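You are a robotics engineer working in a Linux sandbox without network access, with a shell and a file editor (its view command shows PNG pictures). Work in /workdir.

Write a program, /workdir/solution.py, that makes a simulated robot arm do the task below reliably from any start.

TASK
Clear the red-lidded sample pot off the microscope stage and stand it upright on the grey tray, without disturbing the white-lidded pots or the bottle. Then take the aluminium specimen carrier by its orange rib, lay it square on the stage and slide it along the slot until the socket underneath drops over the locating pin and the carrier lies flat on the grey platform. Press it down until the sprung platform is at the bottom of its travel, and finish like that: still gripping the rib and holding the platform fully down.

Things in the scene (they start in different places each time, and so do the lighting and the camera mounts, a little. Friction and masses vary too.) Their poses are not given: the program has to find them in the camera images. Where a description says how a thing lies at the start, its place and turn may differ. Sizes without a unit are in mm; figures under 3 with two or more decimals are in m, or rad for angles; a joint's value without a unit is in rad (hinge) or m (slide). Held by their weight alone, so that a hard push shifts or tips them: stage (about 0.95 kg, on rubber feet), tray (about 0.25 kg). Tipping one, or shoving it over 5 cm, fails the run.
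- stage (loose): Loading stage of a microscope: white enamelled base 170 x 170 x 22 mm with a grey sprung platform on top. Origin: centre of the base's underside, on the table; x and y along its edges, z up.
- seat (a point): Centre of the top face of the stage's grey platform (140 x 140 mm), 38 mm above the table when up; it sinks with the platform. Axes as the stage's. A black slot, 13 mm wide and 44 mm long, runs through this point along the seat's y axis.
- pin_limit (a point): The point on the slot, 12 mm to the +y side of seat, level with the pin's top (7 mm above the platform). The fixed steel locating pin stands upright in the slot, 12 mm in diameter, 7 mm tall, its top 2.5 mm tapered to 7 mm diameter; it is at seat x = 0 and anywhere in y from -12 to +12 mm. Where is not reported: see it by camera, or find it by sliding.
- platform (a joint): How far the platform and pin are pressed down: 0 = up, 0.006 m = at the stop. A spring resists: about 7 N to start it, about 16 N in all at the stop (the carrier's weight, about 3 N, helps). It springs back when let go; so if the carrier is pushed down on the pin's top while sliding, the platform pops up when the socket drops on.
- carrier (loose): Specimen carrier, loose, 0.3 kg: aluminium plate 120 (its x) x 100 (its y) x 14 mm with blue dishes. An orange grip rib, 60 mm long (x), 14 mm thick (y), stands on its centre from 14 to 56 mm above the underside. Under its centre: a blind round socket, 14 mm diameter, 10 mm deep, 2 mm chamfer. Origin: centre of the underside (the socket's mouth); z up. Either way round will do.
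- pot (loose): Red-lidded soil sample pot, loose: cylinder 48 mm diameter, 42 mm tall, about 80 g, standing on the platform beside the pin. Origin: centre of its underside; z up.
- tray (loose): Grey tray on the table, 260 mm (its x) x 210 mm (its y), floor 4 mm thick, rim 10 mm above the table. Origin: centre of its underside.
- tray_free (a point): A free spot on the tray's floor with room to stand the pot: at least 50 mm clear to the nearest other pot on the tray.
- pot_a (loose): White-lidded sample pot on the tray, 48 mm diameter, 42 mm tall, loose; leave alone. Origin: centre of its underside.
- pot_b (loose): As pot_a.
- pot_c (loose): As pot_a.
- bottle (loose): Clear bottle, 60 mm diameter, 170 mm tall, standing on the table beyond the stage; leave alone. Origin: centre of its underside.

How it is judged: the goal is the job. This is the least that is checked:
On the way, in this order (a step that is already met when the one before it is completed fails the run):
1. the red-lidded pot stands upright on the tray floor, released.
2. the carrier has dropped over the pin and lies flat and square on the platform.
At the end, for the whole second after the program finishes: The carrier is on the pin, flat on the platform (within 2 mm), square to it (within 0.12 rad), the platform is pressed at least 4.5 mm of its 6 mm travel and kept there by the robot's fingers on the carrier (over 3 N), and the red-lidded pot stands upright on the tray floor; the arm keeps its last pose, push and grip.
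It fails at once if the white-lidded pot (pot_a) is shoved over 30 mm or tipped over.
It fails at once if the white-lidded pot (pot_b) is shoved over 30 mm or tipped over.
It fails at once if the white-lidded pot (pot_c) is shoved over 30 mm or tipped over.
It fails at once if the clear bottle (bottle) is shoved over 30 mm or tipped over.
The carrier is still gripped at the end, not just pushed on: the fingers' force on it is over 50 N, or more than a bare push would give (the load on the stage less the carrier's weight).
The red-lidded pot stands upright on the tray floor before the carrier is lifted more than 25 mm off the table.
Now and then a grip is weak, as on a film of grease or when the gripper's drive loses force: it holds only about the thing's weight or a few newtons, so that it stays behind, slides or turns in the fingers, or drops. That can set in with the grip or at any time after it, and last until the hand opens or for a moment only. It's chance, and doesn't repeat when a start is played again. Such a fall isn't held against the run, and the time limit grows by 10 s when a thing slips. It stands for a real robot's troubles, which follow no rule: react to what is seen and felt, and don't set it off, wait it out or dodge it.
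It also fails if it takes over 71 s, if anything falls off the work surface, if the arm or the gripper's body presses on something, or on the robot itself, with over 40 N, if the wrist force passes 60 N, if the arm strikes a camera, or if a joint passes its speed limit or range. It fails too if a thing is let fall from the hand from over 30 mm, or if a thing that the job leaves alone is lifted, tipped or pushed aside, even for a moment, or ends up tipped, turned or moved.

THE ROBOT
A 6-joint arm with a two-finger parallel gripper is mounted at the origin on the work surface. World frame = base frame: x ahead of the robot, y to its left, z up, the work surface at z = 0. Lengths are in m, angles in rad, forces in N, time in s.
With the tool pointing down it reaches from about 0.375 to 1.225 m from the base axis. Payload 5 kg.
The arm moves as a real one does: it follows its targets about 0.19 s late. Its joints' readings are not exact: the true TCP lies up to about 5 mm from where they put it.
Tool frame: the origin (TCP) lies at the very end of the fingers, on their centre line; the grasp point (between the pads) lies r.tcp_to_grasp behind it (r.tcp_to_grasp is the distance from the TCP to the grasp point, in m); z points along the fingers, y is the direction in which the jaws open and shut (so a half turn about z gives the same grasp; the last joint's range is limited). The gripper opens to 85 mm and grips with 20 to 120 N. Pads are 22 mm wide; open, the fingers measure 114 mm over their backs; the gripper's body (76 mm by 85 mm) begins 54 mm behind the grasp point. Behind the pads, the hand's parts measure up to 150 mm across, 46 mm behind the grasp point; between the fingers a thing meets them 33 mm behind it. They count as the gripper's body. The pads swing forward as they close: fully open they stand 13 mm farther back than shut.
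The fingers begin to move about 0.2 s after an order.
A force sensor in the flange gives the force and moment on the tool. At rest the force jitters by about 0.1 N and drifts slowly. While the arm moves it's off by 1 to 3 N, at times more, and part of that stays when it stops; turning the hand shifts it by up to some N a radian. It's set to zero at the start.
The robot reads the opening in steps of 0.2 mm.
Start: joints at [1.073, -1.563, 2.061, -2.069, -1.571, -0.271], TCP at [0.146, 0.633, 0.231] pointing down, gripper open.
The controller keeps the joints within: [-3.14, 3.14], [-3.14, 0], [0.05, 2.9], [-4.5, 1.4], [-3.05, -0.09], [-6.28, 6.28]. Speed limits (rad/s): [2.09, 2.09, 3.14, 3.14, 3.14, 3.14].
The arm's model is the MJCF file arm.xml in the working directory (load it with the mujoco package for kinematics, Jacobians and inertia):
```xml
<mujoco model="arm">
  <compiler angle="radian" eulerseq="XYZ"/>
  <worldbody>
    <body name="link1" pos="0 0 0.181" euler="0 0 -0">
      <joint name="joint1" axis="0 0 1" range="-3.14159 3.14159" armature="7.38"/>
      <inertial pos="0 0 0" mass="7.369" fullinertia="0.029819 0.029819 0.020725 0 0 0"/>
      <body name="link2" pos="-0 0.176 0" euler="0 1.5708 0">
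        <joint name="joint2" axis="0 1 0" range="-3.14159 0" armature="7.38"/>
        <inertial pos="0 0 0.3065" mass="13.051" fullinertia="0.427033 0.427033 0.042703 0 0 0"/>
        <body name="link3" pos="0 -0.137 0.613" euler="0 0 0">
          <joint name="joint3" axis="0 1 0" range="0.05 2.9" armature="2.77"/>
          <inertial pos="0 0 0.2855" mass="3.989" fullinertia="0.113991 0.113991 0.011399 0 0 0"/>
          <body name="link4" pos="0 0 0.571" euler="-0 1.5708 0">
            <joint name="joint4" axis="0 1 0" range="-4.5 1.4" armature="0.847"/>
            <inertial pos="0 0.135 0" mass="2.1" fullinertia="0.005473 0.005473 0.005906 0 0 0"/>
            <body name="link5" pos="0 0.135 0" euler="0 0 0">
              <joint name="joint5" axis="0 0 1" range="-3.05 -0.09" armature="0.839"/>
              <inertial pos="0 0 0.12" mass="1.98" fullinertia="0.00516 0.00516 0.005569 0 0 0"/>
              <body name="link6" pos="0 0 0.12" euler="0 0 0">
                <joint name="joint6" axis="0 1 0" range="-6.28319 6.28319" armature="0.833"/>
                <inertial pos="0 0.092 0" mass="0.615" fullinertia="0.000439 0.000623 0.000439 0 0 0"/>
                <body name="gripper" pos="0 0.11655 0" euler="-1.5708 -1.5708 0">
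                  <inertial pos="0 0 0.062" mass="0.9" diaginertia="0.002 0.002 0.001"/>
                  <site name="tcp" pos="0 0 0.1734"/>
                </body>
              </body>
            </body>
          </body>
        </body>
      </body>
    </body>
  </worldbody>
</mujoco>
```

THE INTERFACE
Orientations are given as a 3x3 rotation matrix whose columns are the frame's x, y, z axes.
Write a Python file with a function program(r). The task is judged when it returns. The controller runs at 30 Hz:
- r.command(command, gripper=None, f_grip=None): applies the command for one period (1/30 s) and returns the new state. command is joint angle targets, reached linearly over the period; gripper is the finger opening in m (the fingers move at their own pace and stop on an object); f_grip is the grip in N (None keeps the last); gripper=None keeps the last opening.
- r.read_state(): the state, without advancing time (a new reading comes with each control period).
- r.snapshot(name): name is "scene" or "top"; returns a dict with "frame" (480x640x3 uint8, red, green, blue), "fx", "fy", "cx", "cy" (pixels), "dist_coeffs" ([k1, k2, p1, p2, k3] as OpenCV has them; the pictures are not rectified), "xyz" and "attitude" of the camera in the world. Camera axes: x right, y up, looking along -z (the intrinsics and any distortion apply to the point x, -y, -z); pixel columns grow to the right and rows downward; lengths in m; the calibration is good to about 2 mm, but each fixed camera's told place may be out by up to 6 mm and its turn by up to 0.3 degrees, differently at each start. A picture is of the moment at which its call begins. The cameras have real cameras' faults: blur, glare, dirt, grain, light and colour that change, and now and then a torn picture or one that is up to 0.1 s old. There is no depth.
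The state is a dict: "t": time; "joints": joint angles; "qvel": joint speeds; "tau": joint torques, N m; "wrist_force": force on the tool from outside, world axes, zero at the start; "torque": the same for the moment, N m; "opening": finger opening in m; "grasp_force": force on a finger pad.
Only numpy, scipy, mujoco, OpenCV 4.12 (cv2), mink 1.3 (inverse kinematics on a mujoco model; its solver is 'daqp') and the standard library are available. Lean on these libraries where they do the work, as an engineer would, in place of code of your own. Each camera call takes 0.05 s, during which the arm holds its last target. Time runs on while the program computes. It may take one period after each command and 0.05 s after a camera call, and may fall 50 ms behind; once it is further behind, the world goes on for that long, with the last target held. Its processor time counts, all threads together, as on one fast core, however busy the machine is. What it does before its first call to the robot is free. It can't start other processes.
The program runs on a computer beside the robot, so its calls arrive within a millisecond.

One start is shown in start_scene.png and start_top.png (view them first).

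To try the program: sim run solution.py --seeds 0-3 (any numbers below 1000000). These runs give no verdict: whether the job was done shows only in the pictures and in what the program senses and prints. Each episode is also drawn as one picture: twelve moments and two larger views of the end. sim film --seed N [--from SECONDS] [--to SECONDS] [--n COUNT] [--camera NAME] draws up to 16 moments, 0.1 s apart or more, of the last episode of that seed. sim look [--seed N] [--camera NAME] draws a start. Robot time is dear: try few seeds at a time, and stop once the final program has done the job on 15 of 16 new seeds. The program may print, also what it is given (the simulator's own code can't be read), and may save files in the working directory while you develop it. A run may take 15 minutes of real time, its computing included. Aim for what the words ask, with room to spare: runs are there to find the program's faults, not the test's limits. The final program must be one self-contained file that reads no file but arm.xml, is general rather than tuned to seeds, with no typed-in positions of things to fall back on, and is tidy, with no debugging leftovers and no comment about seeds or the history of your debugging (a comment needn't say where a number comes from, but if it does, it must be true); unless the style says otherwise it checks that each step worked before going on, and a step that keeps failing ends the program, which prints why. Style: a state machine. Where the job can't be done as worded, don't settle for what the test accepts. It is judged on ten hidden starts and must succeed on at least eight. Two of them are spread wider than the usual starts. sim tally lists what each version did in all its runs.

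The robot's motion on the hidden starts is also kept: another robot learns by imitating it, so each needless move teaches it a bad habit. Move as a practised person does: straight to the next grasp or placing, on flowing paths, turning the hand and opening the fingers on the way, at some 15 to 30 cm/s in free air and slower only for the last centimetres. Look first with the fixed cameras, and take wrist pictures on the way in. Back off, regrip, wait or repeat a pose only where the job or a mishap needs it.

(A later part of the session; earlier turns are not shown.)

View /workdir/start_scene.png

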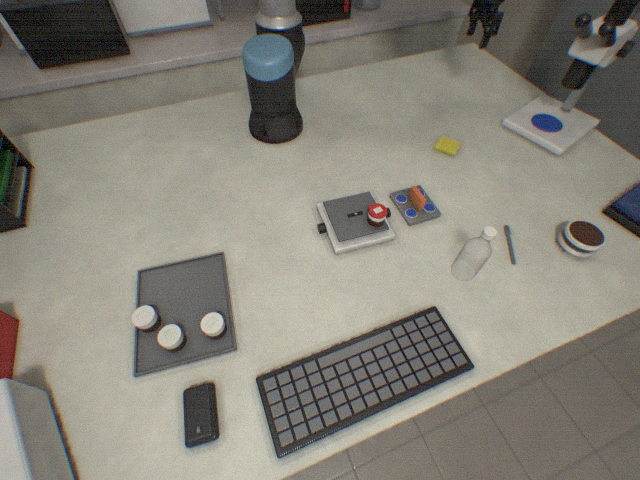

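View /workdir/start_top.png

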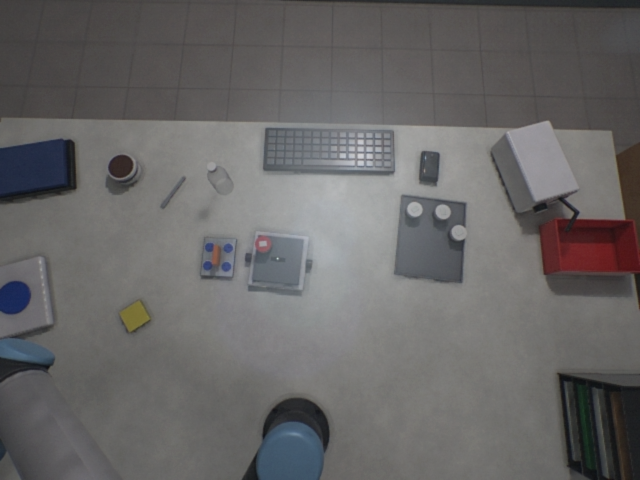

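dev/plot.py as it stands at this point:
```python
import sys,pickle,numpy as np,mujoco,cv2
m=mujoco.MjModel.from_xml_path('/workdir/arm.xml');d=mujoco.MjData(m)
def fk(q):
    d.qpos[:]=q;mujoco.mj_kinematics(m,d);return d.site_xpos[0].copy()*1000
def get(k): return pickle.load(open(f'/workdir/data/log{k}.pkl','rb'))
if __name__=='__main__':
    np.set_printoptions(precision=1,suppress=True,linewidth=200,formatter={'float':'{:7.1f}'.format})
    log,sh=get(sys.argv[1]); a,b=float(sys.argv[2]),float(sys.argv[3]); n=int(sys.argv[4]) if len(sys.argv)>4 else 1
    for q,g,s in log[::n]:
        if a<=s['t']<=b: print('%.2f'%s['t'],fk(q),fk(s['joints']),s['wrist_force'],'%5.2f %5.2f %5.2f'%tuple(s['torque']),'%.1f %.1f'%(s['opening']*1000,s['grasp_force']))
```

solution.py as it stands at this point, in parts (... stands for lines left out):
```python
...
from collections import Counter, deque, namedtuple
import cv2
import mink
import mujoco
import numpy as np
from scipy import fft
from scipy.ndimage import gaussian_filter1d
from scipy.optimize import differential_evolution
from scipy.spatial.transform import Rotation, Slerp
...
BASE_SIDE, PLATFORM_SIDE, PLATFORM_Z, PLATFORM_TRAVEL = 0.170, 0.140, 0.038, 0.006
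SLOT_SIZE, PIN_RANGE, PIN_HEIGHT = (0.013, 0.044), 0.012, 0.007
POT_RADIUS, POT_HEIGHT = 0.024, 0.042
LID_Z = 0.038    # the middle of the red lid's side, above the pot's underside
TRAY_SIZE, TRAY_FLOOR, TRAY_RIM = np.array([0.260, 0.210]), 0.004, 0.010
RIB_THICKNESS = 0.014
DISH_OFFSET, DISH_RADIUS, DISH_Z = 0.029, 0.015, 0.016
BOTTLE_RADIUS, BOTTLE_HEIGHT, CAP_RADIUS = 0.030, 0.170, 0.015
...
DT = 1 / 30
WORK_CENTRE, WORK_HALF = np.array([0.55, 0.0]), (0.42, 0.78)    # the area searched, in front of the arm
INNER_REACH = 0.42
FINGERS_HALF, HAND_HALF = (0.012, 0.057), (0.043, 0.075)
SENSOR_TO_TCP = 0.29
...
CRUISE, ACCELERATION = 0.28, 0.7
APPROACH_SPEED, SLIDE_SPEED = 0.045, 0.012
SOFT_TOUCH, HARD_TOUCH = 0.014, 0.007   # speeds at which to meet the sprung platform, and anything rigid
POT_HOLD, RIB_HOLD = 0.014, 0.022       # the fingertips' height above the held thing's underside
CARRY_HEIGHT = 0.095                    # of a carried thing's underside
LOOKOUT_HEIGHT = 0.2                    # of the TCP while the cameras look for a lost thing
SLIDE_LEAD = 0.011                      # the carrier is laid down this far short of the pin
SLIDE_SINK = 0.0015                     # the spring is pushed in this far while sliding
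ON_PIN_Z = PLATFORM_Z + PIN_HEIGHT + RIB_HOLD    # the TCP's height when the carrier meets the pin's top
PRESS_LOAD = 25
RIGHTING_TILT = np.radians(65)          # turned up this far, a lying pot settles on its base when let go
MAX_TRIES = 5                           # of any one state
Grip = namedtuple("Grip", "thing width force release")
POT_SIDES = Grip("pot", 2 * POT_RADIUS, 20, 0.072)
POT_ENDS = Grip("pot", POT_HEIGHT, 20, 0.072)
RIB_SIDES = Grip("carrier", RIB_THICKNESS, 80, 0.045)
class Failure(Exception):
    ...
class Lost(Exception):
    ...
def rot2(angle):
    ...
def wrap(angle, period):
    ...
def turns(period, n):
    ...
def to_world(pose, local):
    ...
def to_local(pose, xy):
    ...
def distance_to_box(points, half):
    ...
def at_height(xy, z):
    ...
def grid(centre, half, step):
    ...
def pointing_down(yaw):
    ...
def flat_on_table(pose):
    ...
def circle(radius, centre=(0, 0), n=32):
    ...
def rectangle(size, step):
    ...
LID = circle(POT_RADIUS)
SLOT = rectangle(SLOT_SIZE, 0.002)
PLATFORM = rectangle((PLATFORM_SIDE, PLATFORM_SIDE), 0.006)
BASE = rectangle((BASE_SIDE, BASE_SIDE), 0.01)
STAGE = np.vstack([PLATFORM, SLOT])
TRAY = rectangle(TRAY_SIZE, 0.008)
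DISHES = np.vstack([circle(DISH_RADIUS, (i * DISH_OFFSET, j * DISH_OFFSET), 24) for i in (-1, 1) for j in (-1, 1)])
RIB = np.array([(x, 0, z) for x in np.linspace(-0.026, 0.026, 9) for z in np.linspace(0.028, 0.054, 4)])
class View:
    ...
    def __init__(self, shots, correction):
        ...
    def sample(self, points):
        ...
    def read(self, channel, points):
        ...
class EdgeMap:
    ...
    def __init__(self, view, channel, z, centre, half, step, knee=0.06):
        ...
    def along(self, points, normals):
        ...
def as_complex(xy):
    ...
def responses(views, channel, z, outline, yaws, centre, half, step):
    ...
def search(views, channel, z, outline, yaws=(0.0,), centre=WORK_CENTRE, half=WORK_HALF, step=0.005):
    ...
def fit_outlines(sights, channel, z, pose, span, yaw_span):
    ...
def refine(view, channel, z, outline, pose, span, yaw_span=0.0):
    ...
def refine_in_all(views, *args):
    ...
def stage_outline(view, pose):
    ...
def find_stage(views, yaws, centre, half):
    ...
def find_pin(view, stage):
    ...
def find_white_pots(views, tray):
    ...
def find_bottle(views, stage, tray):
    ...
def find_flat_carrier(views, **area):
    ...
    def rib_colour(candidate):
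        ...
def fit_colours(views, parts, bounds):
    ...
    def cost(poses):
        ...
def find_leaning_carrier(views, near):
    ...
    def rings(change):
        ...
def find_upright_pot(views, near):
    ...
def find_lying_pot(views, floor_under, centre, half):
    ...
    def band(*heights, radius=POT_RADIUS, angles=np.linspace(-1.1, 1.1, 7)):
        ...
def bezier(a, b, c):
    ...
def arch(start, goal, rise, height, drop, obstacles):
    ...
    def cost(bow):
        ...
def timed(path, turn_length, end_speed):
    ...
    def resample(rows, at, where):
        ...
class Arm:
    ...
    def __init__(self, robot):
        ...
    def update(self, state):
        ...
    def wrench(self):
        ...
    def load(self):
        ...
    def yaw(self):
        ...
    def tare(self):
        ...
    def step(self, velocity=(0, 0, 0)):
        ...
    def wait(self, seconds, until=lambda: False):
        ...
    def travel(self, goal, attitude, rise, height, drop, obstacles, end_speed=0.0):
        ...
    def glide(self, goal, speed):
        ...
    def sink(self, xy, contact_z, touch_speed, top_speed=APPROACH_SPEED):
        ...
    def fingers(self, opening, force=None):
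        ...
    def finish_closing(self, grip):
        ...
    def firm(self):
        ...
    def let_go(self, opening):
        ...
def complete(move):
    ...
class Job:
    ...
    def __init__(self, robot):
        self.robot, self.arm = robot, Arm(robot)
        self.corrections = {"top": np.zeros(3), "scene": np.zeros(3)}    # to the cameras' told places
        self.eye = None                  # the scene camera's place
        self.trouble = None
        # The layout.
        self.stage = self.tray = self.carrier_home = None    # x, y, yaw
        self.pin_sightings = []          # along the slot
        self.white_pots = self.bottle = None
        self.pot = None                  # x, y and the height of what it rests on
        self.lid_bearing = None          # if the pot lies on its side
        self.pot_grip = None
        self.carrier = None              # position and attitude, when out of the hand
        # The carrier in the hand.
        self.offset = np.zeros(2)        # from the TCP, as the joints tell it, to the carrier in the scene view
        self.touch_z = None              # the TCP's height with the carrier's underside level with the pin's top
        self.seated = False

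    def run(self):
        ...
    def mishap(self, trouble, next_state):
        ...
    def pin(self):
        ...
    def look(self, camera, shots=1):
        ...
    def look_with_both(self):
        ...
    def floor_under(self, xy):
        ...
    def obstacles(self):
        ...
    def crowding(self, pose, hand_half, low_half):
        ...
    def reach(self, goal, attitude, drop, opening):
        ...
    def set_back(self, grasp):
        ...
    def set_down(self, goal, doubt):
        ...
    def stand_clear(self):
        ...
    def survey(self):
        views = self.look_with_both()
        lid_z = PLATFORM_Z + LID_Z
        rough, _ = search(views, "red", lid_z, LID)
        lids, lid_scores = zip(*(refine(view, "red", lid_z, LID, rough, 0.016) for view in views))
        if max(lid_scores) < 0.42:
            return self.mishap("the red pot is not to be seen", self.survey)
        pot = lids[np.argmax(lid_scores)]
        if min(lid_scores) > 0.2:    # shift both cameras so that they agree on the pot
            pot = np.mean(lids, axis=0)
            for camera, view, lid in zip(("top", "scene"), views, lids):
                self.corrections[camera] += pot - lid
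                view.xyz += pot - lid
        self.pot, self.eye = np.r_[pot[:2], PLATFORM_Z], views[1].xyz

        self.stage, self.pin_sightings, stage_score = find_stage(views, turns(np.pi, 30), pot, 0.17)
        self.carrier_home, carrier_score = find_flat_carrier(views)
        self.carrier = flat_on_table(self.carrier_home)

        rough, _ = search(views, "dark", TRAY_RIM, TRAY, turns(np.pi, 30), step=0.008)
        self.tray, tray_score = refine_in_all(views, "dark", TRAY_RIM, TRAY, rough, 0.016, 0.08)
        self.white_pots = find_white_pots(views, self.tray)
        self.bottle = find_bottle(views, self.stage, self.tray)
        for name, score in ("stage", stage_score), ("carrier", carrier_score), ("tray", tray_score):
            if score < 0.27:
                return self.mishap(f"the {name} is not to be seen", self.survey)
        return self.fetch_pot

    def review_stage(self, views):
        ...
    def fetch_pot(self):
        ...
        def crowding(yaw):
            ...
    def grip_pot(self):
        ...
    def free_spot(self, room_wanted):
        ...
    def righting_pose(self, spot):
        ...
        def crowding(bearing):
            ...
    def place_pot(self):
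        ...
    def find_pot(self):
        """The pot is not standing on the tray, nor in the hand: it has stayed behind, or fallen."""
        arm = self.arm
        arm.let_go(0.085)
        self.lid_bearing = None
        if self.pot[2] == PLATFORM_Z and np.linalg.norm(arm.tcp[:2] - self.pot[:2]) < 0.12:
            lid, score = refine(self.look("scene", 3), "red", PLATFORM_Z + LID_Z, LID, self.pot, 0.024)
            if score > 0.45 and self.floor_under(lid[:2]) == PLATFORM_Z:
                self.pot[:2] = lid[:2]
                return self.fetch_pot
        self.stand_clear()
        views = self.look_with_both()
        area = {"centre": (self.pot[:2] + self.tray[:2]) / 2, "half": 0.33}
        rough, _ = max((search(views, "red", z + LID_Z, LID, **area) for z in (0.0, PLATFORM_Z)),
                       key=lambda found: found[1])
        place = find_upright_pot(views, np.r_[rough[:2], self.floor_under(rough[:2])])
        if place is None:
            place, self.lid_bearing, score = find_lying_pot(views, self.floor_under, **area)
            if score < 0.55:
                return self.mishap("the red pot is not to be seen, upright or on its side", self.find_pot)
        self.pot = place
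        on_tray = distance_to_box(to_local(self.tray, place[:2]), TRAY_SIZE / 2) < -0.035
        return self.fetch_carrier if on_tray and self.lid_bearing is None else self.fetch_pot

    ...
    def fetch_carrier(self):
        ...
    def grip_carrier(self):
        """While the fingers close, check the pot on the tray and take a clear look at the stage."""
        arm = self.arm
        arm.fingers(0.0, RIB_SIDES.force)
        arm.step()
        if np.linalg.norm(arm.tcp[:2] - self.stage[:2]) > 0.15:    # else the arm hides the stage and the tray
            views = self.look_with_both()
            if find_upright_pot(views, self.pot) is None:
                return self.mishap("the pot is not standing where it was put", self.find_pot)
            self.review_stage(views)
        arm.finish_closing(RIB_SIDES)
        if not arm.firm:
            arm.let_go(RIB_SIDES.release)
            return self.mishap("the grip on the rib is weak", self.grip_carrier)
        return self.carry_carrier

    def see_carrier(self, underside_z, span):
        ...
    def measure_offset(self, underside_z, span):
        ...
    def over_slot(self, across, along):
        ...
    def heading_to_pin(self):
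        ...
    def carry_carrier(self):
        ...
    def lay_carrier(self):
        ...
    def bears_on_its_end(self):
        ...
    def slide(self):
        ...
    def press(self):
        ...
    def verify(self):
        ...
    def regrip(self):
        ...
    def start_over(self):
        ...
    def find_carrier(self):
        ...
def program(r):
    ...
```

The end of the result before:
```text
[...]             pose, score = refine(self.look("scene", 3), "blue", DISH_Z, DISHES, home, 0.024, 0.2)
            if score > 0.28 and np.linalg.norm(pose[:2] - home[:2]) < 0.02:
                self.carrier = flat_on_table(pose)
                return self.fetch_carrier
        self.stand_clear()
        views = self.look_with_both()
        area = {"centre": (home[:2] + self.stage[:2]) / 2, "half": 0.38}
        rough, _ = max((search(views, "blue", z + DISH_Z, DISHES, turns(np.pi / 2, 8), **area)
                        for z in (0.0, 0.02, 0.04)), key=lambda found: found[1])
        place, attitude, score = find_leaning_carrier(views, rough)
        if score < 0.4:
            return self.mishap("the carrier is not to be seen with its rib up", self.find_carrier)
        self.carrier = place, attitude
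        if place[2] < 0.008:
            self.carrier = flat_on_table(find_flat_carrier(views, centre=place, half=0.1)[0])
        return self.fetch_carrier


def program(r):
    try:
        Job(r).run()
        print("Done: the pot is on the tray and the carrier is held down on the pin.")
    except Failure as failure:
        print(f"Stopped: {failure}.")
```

```bash
cd /workdir; python - <<'E'
s=open('solution.py').read()
def rep(a,b):
    global s
    assert s.count(a)==1,(s.count(a),a)
    s=s.replace(a,b)
rep("        self.pot_grip = None\n","        self.pot_grip = None\n        self.pot_done = False            # seen standing on the tray\n")
rep("        return self.fetch_carrier if on_tray and self.lid_bearing is None else self.fetch_pot\n",
    "        self.pot_done = on_tray and self.lid_bearing is None\n        return self.fetch_carrier if self.pot_done else self.fetch_pot\n")
rep('''        if np.linalg.norm(arm.tcp[:2] - self.stage[:2]) > 0.15:    # else the arm hides the stage and the tray
            views = self.look_with_both()
            if find_upright_pot(views, self.pot) is None:
                return self.mishap("the pot is not standing where it was put", self.find_pot)
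            self.review_stage(views)
''','''        views = self.look_with_both()
        self.pot_done = self.pot_done or find_upright_pot(views, self.pot) is not None
        if not self.pot_done:
            return self.mishap("the pot is not to be seen standing where it was put", self.find_pot)
        if np.linalg.norm(arm.tcp[:2] - self.stage[:2]) > 0.15:    # else the hand hides the stage
            self.review_stage(views)
''')
open('solution.py','w').write(s)
E
md5sum solution.py; sim run solution.py --seeds 100-103
```

```text
b746fa91e21fb07edc0586d91ea98172  solution.py
seed 100: ran (19.87 s, 0.06 s of it while the program computed)
  peaks (forces smoothed over 0.04 s; joint_speed as a share of its limit): {'wrist_N': 23.01, 'joint_speed': 0.32}
  printed:
    Done: the pot is on the tray and the carrier is held down on the pin.
seed 101: ran (19.66 s, 0.14 s of it while the program computed)
  peaks (forces smoothed over 0.04 s; joint_speed as a share of its limit): {'wrist_N': 24.69, 'joint_speed': 0.32}
  printed:
    Done: the pot is on the tray and the carrier is held down on the pin.
seed 102: ran (18.32 s, 0.2 s of it while the program computed)
  peaks (forces smoothed over 0.04 s; joint_speed as a share of its limit): {'wrist_N': 27.88, 'joint_speed': 0.32}
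  printed:
    Done: the pot is on the tray and the carrier is held down on the pin.
seed 103: ran (18.5 s, 0.15 s of it while the program computed)
  peaks (forces smoothed over 0.04 s; joint_speed as a share of its limit): {'wrist_N': 29.46, 'joint_speed': 0.32}
  printed:
    Done: the pot is on the tray and the carrier is held down on the pin.
seed 100 drawn, picture: /workdir/pics/film_76_100.png
seed 101 drawn, picture: /workdir/pics/film_76_101.png
seed 102 drawn, picture: /workdir/pics/film_76_102.png
seed 103 drawn, picture: /workdir/pics/film_76_103.png
4 run
```

View /workdir/pics/film_76_103.png

```bash
cd /workdir; sim run solution.py --seeds 104-109 | grep -v printed:
```

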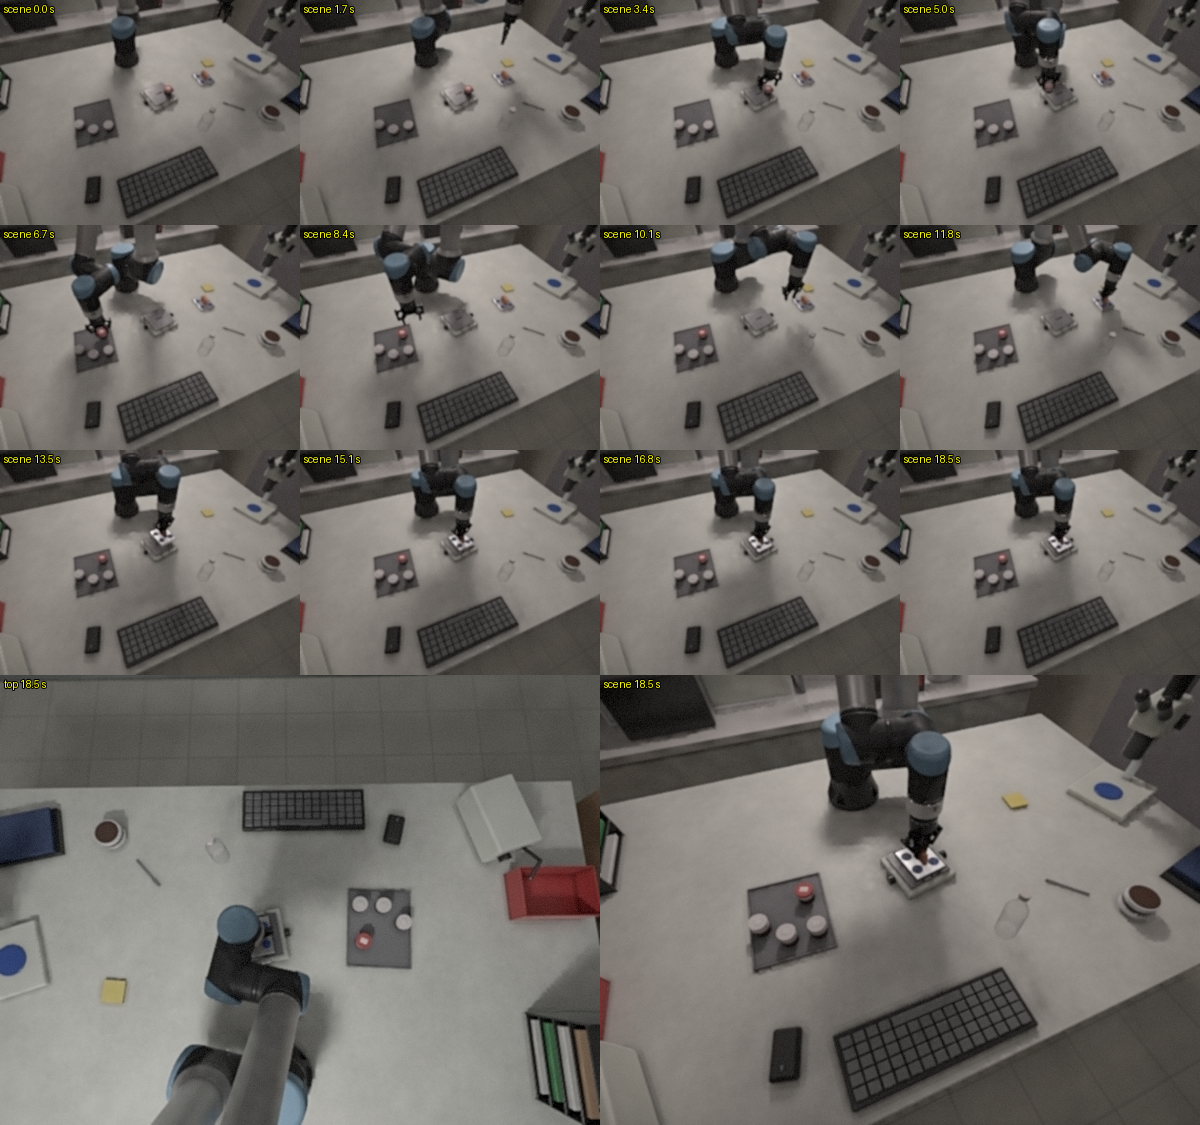

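```text
seed 104: ran (18.52 s, 0.44 s of it while the program computed)
  peaks (forces smoothed over 0.04 s; joint_speed as a share of its limit): {'wrist_N': 25.15, 'joint_speed': 0.25}
    Done: the pot is on the tray and the carrier is held down on the pin.
seed 105: ran (18.87 s, 0.18 s of it while the program computed)
  peaks (forces smoothed over 0.04 s; joint_speed as a share of its limit): {'wrist_N': 23.43, 'joint_speed': 0.33}
    Done: the pot is on the tray and the carrier is held down on the pin.
seed 106: ran (20.28 s, 0.2 s of it while the program computed)
  peaks (forces smoothed over 0.04 s; joint_speed as a share of its limit): {'wrist_N': 23.39, 'joint_speed': 0.31}
    Done: the pot is on the tray and the carrier is held down on the pin.
seed 107: ran (18.04 s, 0.19 s of it while the program computed)
  peaks (forces smoothed over 0.04 s; joint_speed as a share of its limit): {'wrist_N': 25.26, 'joint_speed': 0.47}
    Done: the pot is on the tray and the carrier is held down on the pin.
seed 108: ran (18.09 s, 0.17 s of it while the program computed)
  peaks (forces smoothed over 0.04 s; joint_speed as a share of its limit): {'wrist_N': 23.92, 'joint_speed': 0.3}
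    Done: the pot is on the tray and the carrier is held down on the pin.
seed 109: ran (19.92 s, 0.34 s of it while the program computed)
  peaks (forces smoothed over 0.04 s; joint_speed as a share of its limit): {'wrist_N': 24.52, 'joint_speed': 0.32}
    Done: the pot is on the tray and the carrier is held down on the pin.
seed 104 drawn, picture: /workdir/pics/film_82_104.png
seed 105 drawn, picture: /workdir/pics/film_82_105.png
seed 106 drawn, picture: /workdir/pics/film_82_106.png
seed 107 drawn, picture: /workdir/pics/film_82_107.png
seed 108 drawn, picture: /workdir/pics/film_82_108.png
seed 109 drawn, picture: /workdir/pics/film_82_109.png
6 run
```

```bash
cd /workdir; sim run solution.py --seeds 110-115 | grep -v -E "printed:|drawn"; sim tally; md5sum solution.py; python - <<'E'
import cv2,glob,numpy as np
T=[]
for s in range(100,116):
    im=cv2.imread(glob.glob(f'/workdir/pics/film_*_{s}.png')[0])[675+110:675+380,600+90:600+490].copy()
    im=cv2.convertScaleAbs(cv2.resize(im,None,fx=1.2,fy=1.2,interpolation=cv2.INTER_CUBIC),alpha=1.4); cv2.putText(im,str(s),(5,20),0,.7,(0,255,255),2); T.append(im)
cv2.imwrite('/workdir/pics/ends.png',np.vstack([np.hstack(T[k:k+4]) for k in range(0,16,4)]))
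E
```

View /workdir/pics/ends.png

```text
seed 110: ran (19.95 s, 0.83 s of it while the program computed)
  peaks (forces smoothed over 0.04 s; joint_speed as a share of its limit): {'wrist_N': 24.24, 'joint_speed': 0.27}
    Done: the pot is on the tray and the carrier is held down on the pin.
seed 111: ran (18.4 s, 0.45 s of it while the program computed)
  peaks (forces smoothed over 0.04 s; joint_speed as a share of its limit): {'wrist_N': 25.55, 'joint_speed': 0.39}
    Done: the pot is on the tray and the carrier is held down on the pin.
seed 112: ran (18.47 s, 0.33 s of it while the program computed)
  peaks (forces smoothed over 0.04 s; joint_speed as a share of its limit): {'wrist_N': 26.37, 'joint_speed': 0.28}
    Done: the pot is on the tray and the carrier is held down on the pin.
seed 113: ran (19.57 s, 0.49 s of it while the program computed)
  peaks (forces smoothed over 0.04 s; joint_speed as a share of its limit): {'wrist_N': 23.55, 'joint_speed': 0.35}
    Done: the pot is on the tray and the carrier is held down on the pin.
seed 114: ran (20.24 s, 0.69 s of it while the program computed)
  peaks (forces smoothed over 0.04 s; joint_speed as a share of its limit): {'wrist_N': 26.33, 'joint_speed': 0.3}
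    Done: the pot is on the tray and the carrier is held down on the pin.
seed 115: ran (18.14 s, 0.59 s of it while the program computed)
  peaks (forces smoothed over 0.04 s; joint_speed as a share of its limit): {'wrist_N': 22.66, 'joint_speed': 0.26}
    Done: the pot is on the tray and the carrier is held down on the pin.
6 run
version 1, dev/cap.py: 2 runs, on seeds 0-1; peak wrist force 0 N, highest fall 0 mm, largest shift of a thing to be left alone 0 mm
version 2, dev/cap.py: 12 runs, on seeds 0-11; peak wrist force 0 N, highest fall 0 mm, largest shift of a thing to be left alone 0 mm
version 3, dev/exp1.py: 2 runs, on seeds 0-1; peak wrist force 46 N, highest fall 0 mm, largest shift of a thing to be left alone 0 mm
version 4, dev/traced.py: 4 runs, on seeds 2-5; peak wrist force 24 N, highest fall 0 mm, largest shift of a thing to be left alone 0 mm
version 5, dev/traced.py: 4 runs, on seeds 6-9; peak wrist force 44 N, highest fall 78 mm, largest shift of a thing to be left alone 1 mm
version 6, dev/traced.py: 3 runs, on seeds 7,10-11; peak wrist force 27 N, highest fall 68 mm, largest shift of a thing to be left alone 0 mm
version 7, dev/traced.py: 4 runs, on seeds 0-1,4,11; peak wrist force 27 N, highest fall 34 mm, largest shift of a thing to be left alone 0 mm
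version 8, dev/traced.py: 1 runs, on seeds 1; peak wrist force 23 N, highest fall 0 mm, largest shift of a thing to be left alone 0 mm
version 9, dev/cap.py: 36 runs, on seeds 12-47; peak wrist force 0 N, highest fall 0 mm, largest shift of a thing to be left alone 0 mm
version 10, dev/traced.py: 4 runs, on seeds 21,27,33,35; peak wrist force 26 N, highest fall 0 mm, largest shift of a thing to be left alone 0 mm
version 11, solution.py as it stands: 16 runs, on seeds 100-115; peak wrist force 30 N, highest fall 0 mm, largest shift of a thing to be left alone 0 mm
b746fa91e21fb07edc0586d91ea98172  solution.py
```

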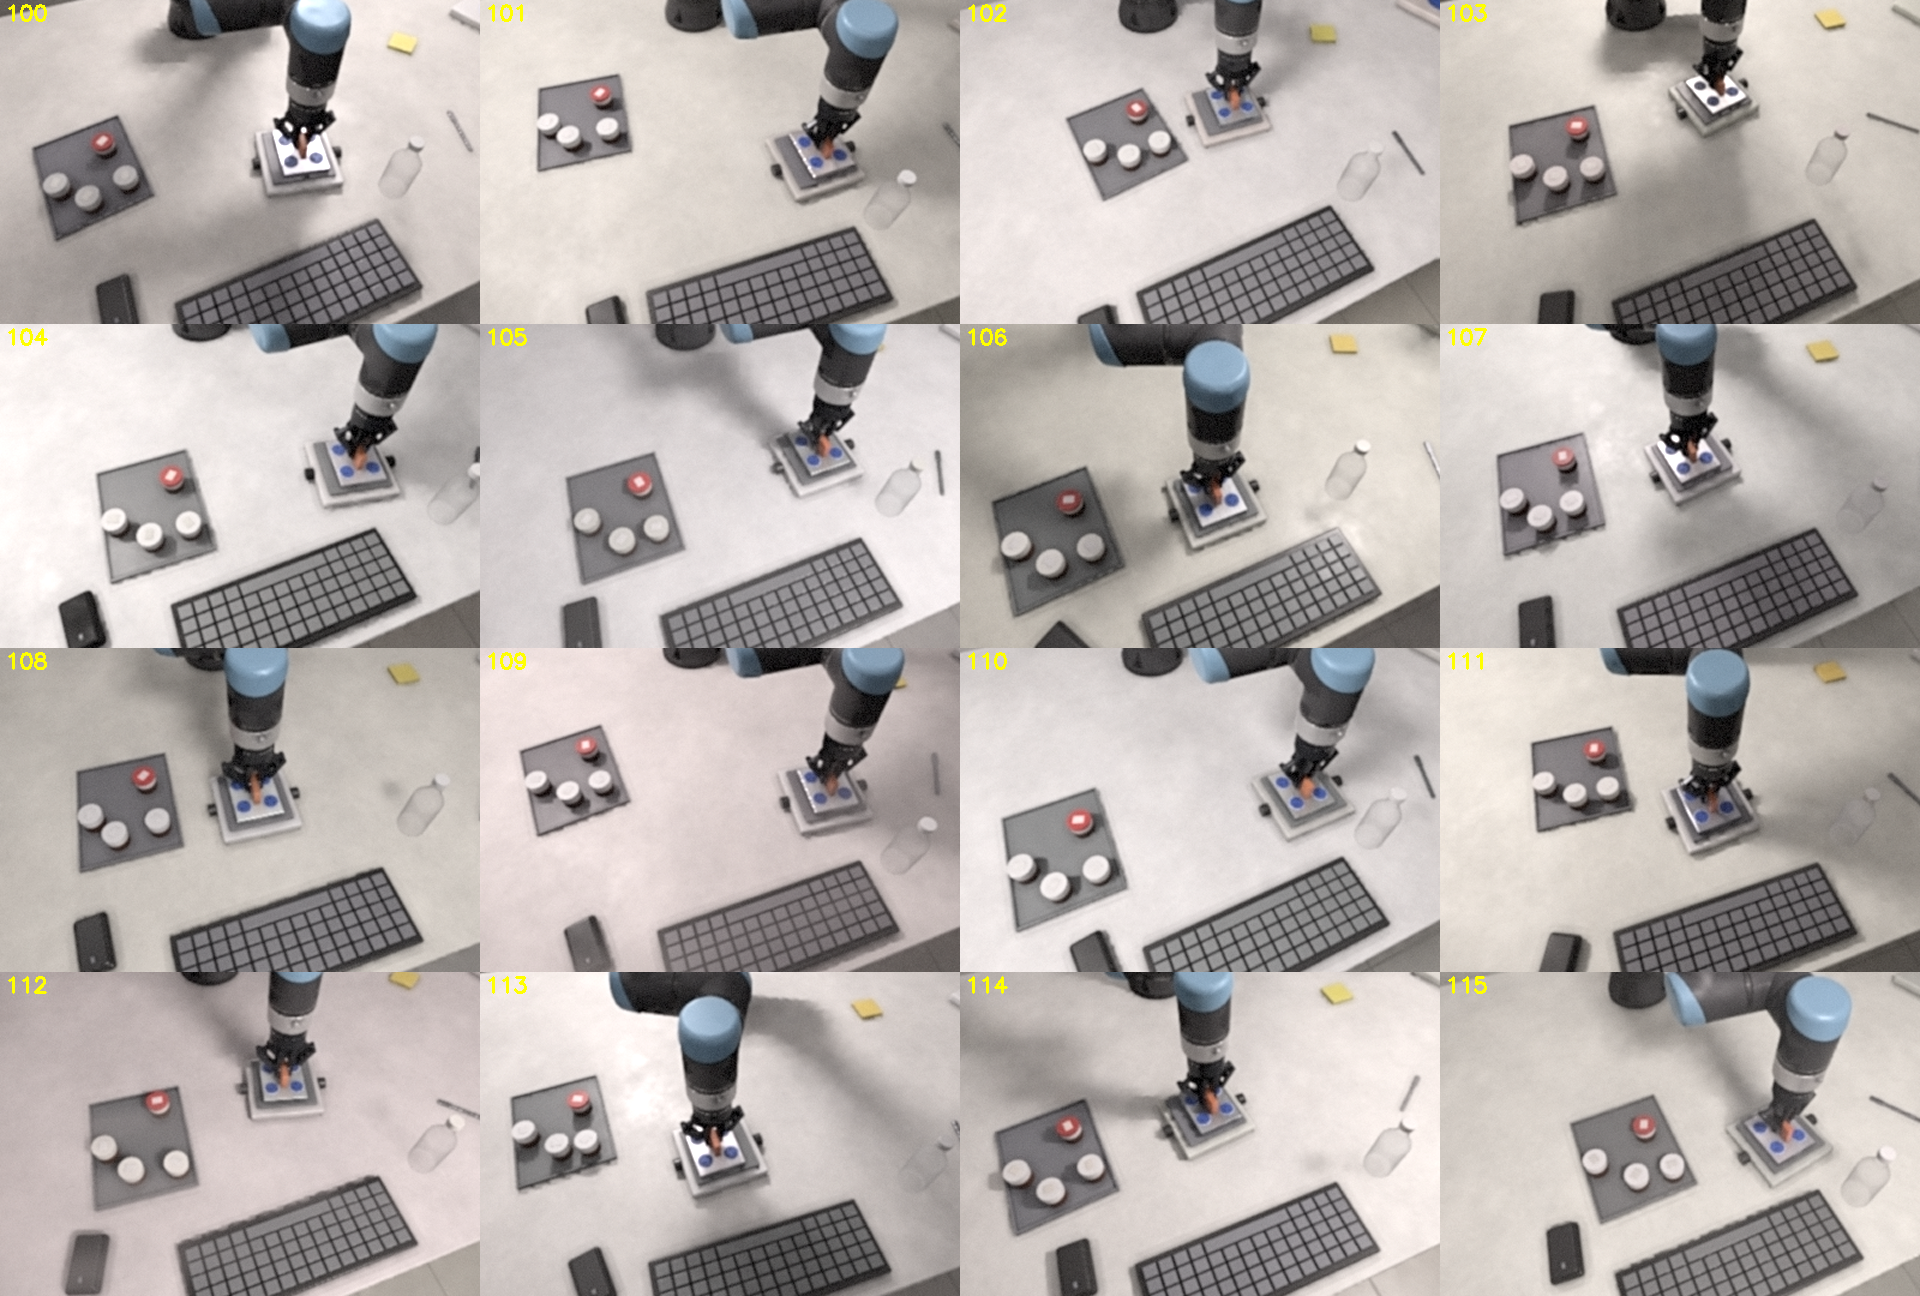

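```bash
cd /workdir; cat > dev/t8.py <<'E'
import sys; sys.path[:0]=['/workdir','/workdir/dev']
import solution as S, numpy as np
from plot import get
np.set_printoptions(precision=3,suppress=True)
class R:
    def __init__(s): s.q=np.array([1.073,-1.563,2.061,-2.069,-1.571,-0.271]); s.o=.085; s.t=0; s.w=.048; s.vmax=0; s.g=0
    def st(s): return dict(t=s.t,joints=s.q,wrist_force=np.zeros(3),torque=np.zeros(3),opening=s.o,grasp_force=s.g)
    read_state=st
    def command(s,q,gripper=None,f_grip=None):
        s.vmax=max(s.vmax,np.abs(q-s.q).max()*30); s.q=q.copy(); s.t+=1/30
        if gripper is not None: s.o=max(gripper,s.w); s.g=(f_grip or 0)*(gripper==0)
        return s.st()
    def snapshot(s,n): s.k=(s.k+1)%3; return s.sh[n][s.k]
    k=0
def looks(k):
    _,sh=get(k); out=[]
    for i in range(len(sh)-5):
        if [x[0] for x in sh[i:i+6]]==['top']*3+['scene']*3: out.append({'top':[x[2] for x in sh[i:i+3]],'scene':[x[2] for x in sh[i+3:i+6]]})
    return out
L=looks('29426'); r=R(); j=S.Job(r); r.sh=L[0]; j.survey()
for sh in L[1:3]:
    j.arm.target=np.array([.48,-.12,.109]); [j.arm.step() for _ in range(5)]; r.vmax=0
    r.sh=sh; n=j.find_pot(); print(n.__name__,j.pot,j.lid_bearing); n=n(); r.w=j.pot_grip.width
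    for _ in range(2): n=n()
    print(' ',j.pot_grip,'->',n.__name__,'tool z',j.arm.attitude.apply([0,0,1]),'max joint speed %.2f'%r.vmax)
L=looks('29851'); r=R(); r.w=.014; j=S.Job(r); r.sh=L[0]; j.survey(); j.arm.target=np.array([.62,0,.117]); [j.arm.step() for _ in range(5)]
r.sh=L[1]; n=j.find_carrier(); print(n.__name__,j.carrier[0],j.carrier[1].as_euler('xyz',degrees=True)); print(n().__name__)
E
python dev/t8.py; md5sum solution.py; grep -n -i -E "seed|debug|open\(" solution.py
```

```text
fetch_pot [ 0.429 -0.092  0.   ] 1.6209829639949118
  Grip(thing='pot', width=0.048, force=20, release=0.072) -> fetch_carrier tool z [ 0.579  0.697 -0.423] max joint speed 1.51
fetch_pot [ 0.337 -0.271  0.004] 1.6492396224052328
  Grip(thing='pot', width=0.048, force=20, release=0.072) -> fetch_carrier tool z [ 0.579  0.697 -0.423] max joint speed 1.28
fetch_carrier [ 0.629 -0.022  0.036] [ -6.742   1.439 -12.444]
grip_carrier
b746fa91e21fb07edc0586d91ea98172  solution.py
350:                                  updating="deferred", seed=np.random.default_rng(0))
```

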